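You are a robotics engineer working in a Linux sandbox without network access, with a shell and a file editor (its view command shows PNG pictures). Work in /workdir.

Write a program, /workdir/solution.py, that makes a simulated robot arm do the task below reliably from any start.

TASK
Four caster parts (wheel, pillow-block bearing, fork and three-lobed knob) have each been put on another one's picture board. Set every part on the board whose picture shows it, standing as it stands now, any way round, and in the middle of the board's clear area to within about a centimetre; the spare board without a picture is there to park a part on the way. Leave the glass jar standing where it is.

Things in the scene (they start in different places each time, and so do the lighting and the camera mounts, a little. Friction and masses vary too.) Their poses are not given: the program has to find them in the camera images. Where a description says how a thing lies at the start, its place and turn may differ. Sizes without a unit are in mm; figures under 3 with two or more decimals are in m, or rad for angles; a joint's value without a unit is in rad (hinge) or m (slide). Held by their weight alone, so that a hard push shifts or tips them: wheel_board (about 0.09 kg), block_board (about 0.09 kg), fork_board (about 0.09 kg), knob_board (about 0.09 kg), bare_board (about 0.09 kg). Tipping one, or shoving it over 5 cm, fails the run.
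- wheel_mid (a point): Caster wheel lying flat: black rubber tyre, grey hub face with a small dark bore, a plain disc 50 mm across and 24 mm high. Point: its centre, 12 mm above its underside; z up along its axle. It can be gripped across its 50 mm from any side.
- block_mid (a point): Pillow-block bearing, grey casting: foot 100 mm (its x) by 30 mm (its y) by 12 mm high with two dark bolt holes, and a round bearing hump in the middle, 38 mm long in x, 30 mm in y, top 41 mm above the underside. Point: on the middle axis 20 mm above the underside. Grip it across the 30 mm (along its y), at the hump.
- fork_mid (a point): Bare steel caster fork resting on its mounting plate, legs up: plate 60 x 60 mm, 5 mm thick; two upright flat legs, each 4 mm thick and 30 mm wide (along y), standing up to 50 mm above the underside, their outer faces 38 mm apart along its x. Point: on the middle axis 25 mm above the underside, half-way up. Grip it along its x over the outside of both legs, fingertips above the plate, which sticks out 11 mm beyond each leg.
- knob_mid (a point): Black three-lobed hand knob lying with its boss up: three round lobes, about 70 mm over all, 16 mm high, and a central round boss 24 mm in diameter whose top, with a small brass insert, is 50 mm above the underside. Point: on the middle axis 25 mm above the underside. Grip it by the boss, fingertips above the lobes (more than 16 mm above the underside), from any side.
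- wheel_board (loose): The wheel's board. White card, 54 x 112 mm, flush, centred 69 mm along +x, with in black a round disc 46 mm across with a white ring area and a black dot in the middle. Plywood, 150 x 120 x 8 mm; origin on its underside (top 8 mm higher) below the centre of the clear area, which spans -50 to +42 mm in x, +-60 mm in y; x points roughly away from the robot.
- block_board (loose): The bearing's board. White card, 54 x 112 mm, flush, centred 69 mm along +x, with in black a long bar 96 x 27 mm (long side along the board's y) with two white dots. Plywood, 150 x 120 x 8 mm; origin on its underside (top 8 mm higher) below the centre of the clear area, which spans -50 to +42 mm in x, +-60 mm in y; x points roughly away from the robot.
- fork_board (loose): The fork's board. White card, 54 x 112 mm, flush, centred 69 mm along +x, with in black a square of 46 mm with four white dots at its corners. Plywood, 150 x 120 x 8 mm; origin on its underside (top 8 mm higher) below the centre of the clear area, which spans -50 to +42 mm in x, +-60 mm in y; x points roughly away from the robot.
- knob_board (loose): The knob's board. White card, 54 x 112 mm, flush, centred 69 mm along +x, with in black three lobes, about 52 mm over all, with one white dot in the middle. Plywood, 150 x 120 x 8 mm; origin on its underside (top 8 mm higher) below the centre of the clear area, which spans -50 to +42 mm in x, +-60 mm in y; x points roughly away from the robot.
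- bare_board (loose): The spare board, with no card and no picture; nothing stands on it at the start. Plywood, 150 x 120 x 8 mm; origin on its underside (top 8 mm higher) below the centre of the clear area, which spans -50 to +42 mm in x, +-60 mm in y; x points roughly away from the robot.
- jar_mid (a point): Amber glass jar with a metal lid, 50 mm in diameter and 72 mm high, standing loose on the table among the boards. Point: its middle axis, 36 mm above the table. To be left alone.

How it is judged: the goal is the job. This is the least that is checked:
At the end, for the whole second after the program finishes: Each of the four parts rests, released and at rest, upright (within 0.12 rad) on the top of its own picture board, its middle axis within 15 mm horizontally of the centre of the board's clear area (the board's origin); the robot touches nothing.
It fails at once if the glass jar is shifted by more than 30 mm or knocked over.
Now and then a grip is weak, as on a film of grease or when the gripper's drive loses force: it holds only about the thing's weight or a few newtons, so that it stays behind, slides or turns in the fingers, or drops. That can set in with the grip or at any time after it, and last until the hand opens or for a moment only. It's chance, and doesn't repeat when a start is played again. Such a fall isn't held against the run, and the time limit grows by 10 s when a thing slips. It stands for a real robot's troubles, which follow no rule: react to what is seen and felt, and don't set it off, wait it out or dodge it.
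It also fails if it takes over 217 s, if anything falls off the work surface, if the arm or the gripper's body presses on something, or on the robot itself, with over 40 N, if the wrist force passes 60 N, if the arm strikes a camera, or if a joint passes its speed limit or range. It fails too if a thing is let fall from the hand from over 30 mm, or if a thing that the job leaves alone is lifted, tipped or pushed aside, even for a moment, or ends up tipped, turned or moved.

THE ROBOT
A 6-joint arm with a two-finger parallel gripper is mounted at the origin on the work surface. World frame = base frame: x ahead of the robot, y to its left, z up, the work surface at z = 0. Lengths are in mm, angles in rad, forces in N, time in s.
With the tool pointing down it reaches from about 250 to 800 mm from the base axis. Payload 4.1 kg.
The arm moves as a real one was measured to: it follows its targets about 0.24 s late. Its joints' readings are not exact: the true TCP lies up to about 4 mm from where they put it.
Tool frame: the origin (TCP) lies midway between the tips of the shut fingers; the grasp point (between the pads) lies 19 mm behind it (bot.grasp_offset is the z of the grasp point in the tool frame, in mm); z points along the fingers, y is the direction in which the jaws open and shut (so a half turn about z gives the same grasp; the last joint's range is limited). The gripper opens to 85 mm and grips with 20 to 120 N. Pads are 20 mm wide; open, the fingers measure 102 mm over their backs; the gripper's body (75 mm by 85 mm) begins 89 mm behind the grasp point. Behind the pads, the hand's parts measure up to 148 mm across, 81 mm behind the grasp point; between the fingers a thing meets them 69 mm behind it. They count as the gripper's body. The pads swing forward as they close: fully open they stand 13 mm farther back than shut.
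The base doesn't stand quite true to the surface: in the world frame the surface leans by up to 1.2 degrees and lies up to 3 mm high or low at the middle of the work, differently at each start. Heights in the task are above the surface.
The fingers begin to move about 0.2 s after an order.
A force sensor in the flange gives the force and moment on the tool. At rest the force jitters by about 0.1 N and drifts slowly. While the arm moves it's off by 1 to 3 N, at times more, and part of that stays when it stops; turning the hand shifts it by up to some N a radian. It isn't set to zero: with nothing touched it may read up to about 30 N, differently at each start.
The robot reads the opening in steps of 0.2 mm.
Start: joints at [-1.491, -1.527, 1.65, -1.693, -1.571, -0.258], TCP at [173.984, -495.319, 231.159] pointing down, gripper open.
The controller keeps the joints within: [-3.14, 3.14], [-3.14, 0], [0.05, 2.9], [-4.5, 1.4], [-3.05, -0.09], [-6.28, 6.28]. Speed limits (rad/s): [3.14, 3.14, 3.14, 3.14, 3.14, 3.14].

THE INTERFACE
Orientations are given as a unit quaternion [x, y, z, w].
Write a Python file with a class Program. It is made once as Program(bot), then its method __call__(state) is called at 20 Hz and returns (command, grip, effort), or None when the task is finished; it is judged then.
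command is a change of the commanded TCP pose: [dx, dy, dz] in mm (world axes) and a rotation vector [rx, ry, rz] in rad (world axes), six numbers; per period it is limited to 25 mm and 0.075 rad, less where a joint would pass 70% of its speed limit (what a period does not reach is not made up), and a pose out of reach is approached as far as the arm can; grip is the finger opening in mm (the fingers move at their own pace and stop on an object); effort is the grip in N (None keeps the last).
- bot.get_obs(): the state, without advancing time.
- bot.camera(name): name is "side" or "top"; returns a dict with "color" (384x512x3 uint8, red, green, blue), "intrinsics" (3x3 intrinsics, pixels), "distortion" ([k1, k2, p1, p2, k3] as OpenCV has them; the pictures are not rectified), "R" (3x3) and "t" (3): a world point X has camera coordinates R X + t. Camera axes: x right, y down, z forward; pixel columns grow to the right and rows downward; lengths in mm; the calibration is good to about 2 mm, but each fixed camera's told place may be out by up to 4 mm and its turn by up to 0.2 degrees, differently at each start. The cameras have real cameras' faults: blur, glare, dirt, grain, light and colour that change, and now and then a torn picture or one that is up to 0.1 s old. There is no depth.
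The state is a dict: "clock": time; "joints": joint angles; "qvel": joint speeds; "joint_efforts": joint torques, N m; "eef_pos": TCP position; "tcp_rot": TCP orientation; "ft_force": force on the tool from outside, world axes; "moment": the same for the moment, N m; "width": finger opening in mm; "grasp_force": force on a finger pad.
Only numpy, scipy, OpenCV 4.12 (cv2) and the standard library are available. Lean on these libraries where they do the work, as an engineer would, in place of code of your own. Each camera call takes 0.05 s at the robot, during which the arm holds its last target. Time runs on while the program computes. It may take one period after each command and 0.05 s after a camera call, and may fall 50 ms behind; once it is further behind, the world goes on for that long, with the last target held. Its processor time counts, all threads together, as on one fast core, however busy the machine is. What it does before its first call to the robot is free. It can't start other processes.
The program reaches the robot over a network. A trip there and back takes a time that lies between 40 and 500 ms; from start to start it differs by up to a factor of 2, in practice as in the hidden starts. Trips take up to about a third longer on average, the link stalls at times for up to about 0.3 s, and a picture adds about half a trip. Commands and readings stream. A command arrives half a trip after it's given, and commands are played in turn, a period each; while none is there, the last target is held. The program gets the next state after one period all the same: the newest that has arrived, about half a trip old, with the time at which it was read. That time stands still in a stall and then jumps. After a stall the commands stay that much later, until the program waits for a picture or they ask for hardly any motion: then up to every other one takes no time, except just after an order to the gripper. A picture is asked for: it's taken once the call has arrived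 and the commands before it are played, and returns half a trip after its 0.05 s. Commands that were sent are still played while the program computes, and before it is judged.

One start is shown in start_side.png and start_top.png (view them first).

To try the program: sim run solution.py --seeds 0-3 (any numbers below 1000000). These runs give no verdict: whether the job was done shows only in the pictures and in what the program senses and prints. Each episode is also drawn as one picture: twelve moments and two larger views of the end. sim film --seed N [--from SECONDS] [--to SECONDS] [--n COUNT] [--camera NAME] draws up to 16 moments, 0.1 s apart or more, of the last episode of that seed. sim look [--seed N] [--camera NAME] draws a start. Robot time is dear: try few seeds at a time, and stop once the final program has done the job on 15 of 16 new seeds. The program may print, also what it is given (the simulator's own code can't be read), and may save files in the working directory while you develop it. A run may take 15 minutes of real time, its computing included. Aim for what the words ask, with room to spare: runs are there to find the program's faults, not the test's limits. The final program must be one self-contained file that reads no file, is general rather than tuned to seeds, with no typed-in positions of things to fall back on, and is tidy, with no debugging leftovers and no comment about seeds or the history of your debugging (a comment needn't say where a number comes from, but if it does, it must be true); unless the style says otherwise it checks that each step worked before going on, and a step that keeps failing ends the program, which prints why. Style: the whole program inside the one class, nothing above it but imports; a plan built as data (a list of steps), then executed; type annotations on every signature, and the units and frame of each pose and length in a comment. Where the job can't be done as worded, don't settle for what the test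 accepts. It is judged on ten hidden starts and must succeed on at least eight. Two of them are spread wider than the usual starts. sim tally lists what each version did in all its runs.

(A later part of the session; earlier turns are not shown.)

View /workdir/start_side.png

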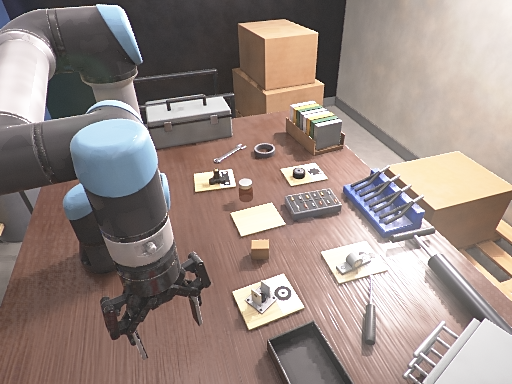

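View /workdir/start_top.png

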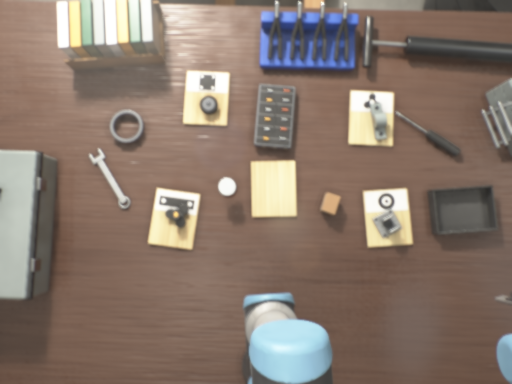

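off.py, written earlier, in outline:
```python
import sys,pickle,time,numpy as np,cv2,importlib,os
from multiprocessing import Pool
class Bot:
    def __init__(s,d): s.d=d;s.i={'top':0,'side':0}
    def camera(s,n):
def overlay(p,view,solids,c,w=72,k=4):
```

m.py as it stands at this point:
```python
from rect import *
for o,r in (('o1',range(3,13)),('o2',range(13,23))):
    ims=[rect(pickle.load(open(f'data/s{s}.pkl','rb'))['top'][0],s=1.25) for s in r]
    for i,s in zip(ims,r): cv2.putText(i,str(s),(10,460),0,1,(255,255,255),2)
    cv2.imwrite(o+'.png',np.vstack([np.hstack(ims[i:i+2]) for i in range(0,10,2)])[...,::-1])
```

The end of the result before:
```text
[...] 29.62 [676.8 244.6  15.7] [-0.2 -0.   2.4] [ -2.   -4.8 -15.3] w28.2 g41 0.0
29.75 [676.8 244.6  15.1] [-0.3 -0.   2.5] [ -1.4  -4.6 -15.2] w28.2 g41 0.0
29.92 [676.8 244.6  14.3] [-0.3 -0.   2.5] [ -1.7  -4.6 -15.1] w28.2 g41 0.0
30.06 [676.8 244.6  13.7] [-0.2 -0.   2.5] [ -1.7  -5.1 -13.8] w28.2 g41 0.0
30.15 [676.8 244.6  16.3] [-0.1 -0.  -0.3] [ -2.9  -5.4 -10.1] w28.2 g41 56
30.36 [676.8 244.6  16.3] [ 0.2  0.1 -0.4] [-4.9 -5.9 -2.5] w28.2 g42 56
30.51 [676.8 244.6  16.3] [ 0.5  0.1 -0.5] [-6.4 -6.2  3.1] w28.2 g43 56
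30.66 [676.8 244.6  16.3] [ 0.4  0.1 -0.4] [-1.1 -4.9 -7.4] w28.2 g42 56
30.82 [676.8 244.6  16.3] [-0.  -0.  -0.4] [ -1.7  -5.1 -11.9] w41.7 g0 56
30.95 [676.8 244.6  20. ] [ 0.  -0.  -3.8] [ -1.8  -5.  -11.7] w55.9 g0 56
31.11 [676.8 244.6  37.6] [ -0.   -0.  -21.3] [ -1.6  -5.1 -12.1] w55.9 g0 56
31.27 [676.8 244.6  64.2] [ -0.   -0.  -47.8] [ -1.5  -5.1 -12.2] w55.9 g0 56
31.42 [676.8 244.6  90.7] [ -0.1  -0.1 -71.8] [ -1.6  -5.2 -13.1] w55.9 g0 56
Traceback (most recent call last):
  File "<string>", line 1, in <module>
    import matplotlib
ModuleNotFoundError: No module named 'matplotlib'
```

```bash
cd /workdir; cat > obs.py <<'E'
from off import *
def one(s):
    p=Program(Bot(pickle.load(open(f'data/s{s}.pkl','rb'))));p.survey()
    v=p.views['top'];im=v.image.clip(0,255).astype(np.uint8)
    for q in np.rint(p.project(v.matrix,np.c_[p.obstacles,np.full(len(p.obstacles),50)])).astype(int): im[min(q[1],383),min(q[0],511)]=[255,0,255]
    out=[]
    for n in p.PARTS:
        g=p.GRIPS[n];q=p.parts[n];yaw=p.jaw_yaw(q.pose,0) if g.axis is None else q.pose[2]+g.axis
        l=np.abs((p.obstacles-q.pose[:2])@p.turn(yaw)[:2,:2]);l=l[l[:,1]<22,0]
        out.append(int(l.min()) if len(l) else 999)
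        e=p.project(v.matrix,np.array([np.r_[q.pose[:2]+k*60*p.turn(yaw)[:2,0],50] for k in(-1,1)]))
        cv2.line(im,*map(tuple,e.astype(int)),(0,255,0),1)
    im=im[40:290,60:460].copy();cv2.putText(im,str(s),(2,245),0,.7,(255,255,255),2)
    return out,im
R=Pool(4).map(one,range(48))
for s,(o,_) in enumerate(R):
    if min(o)<85: print(s,o)
ims=[R[k][1] for k in (0,1,2,5,6,8,9,11,12,13,15,18,19,20,21,37,43,45,46,47)]
cv2.imwrite('o.png',np.vstack([np.hstack(ims[k:k+4]) for k in range(0,20,4)])[...,::-1])
E
OMP_NUM_THREADS=1 python3 obs.py
```

View /workdir/o.png

```text
2 [274, 84, 145, 471]
9 [241, 61, 185, 146]
20 [283, 46, 106, 163]
23 [104, 62, 115, 350]
24 [184, 247, 84, 505]
28 [279, 122, 81, 191]
36 [150, 253, 67, 379]
43 [326, 135, 58, 384]
```

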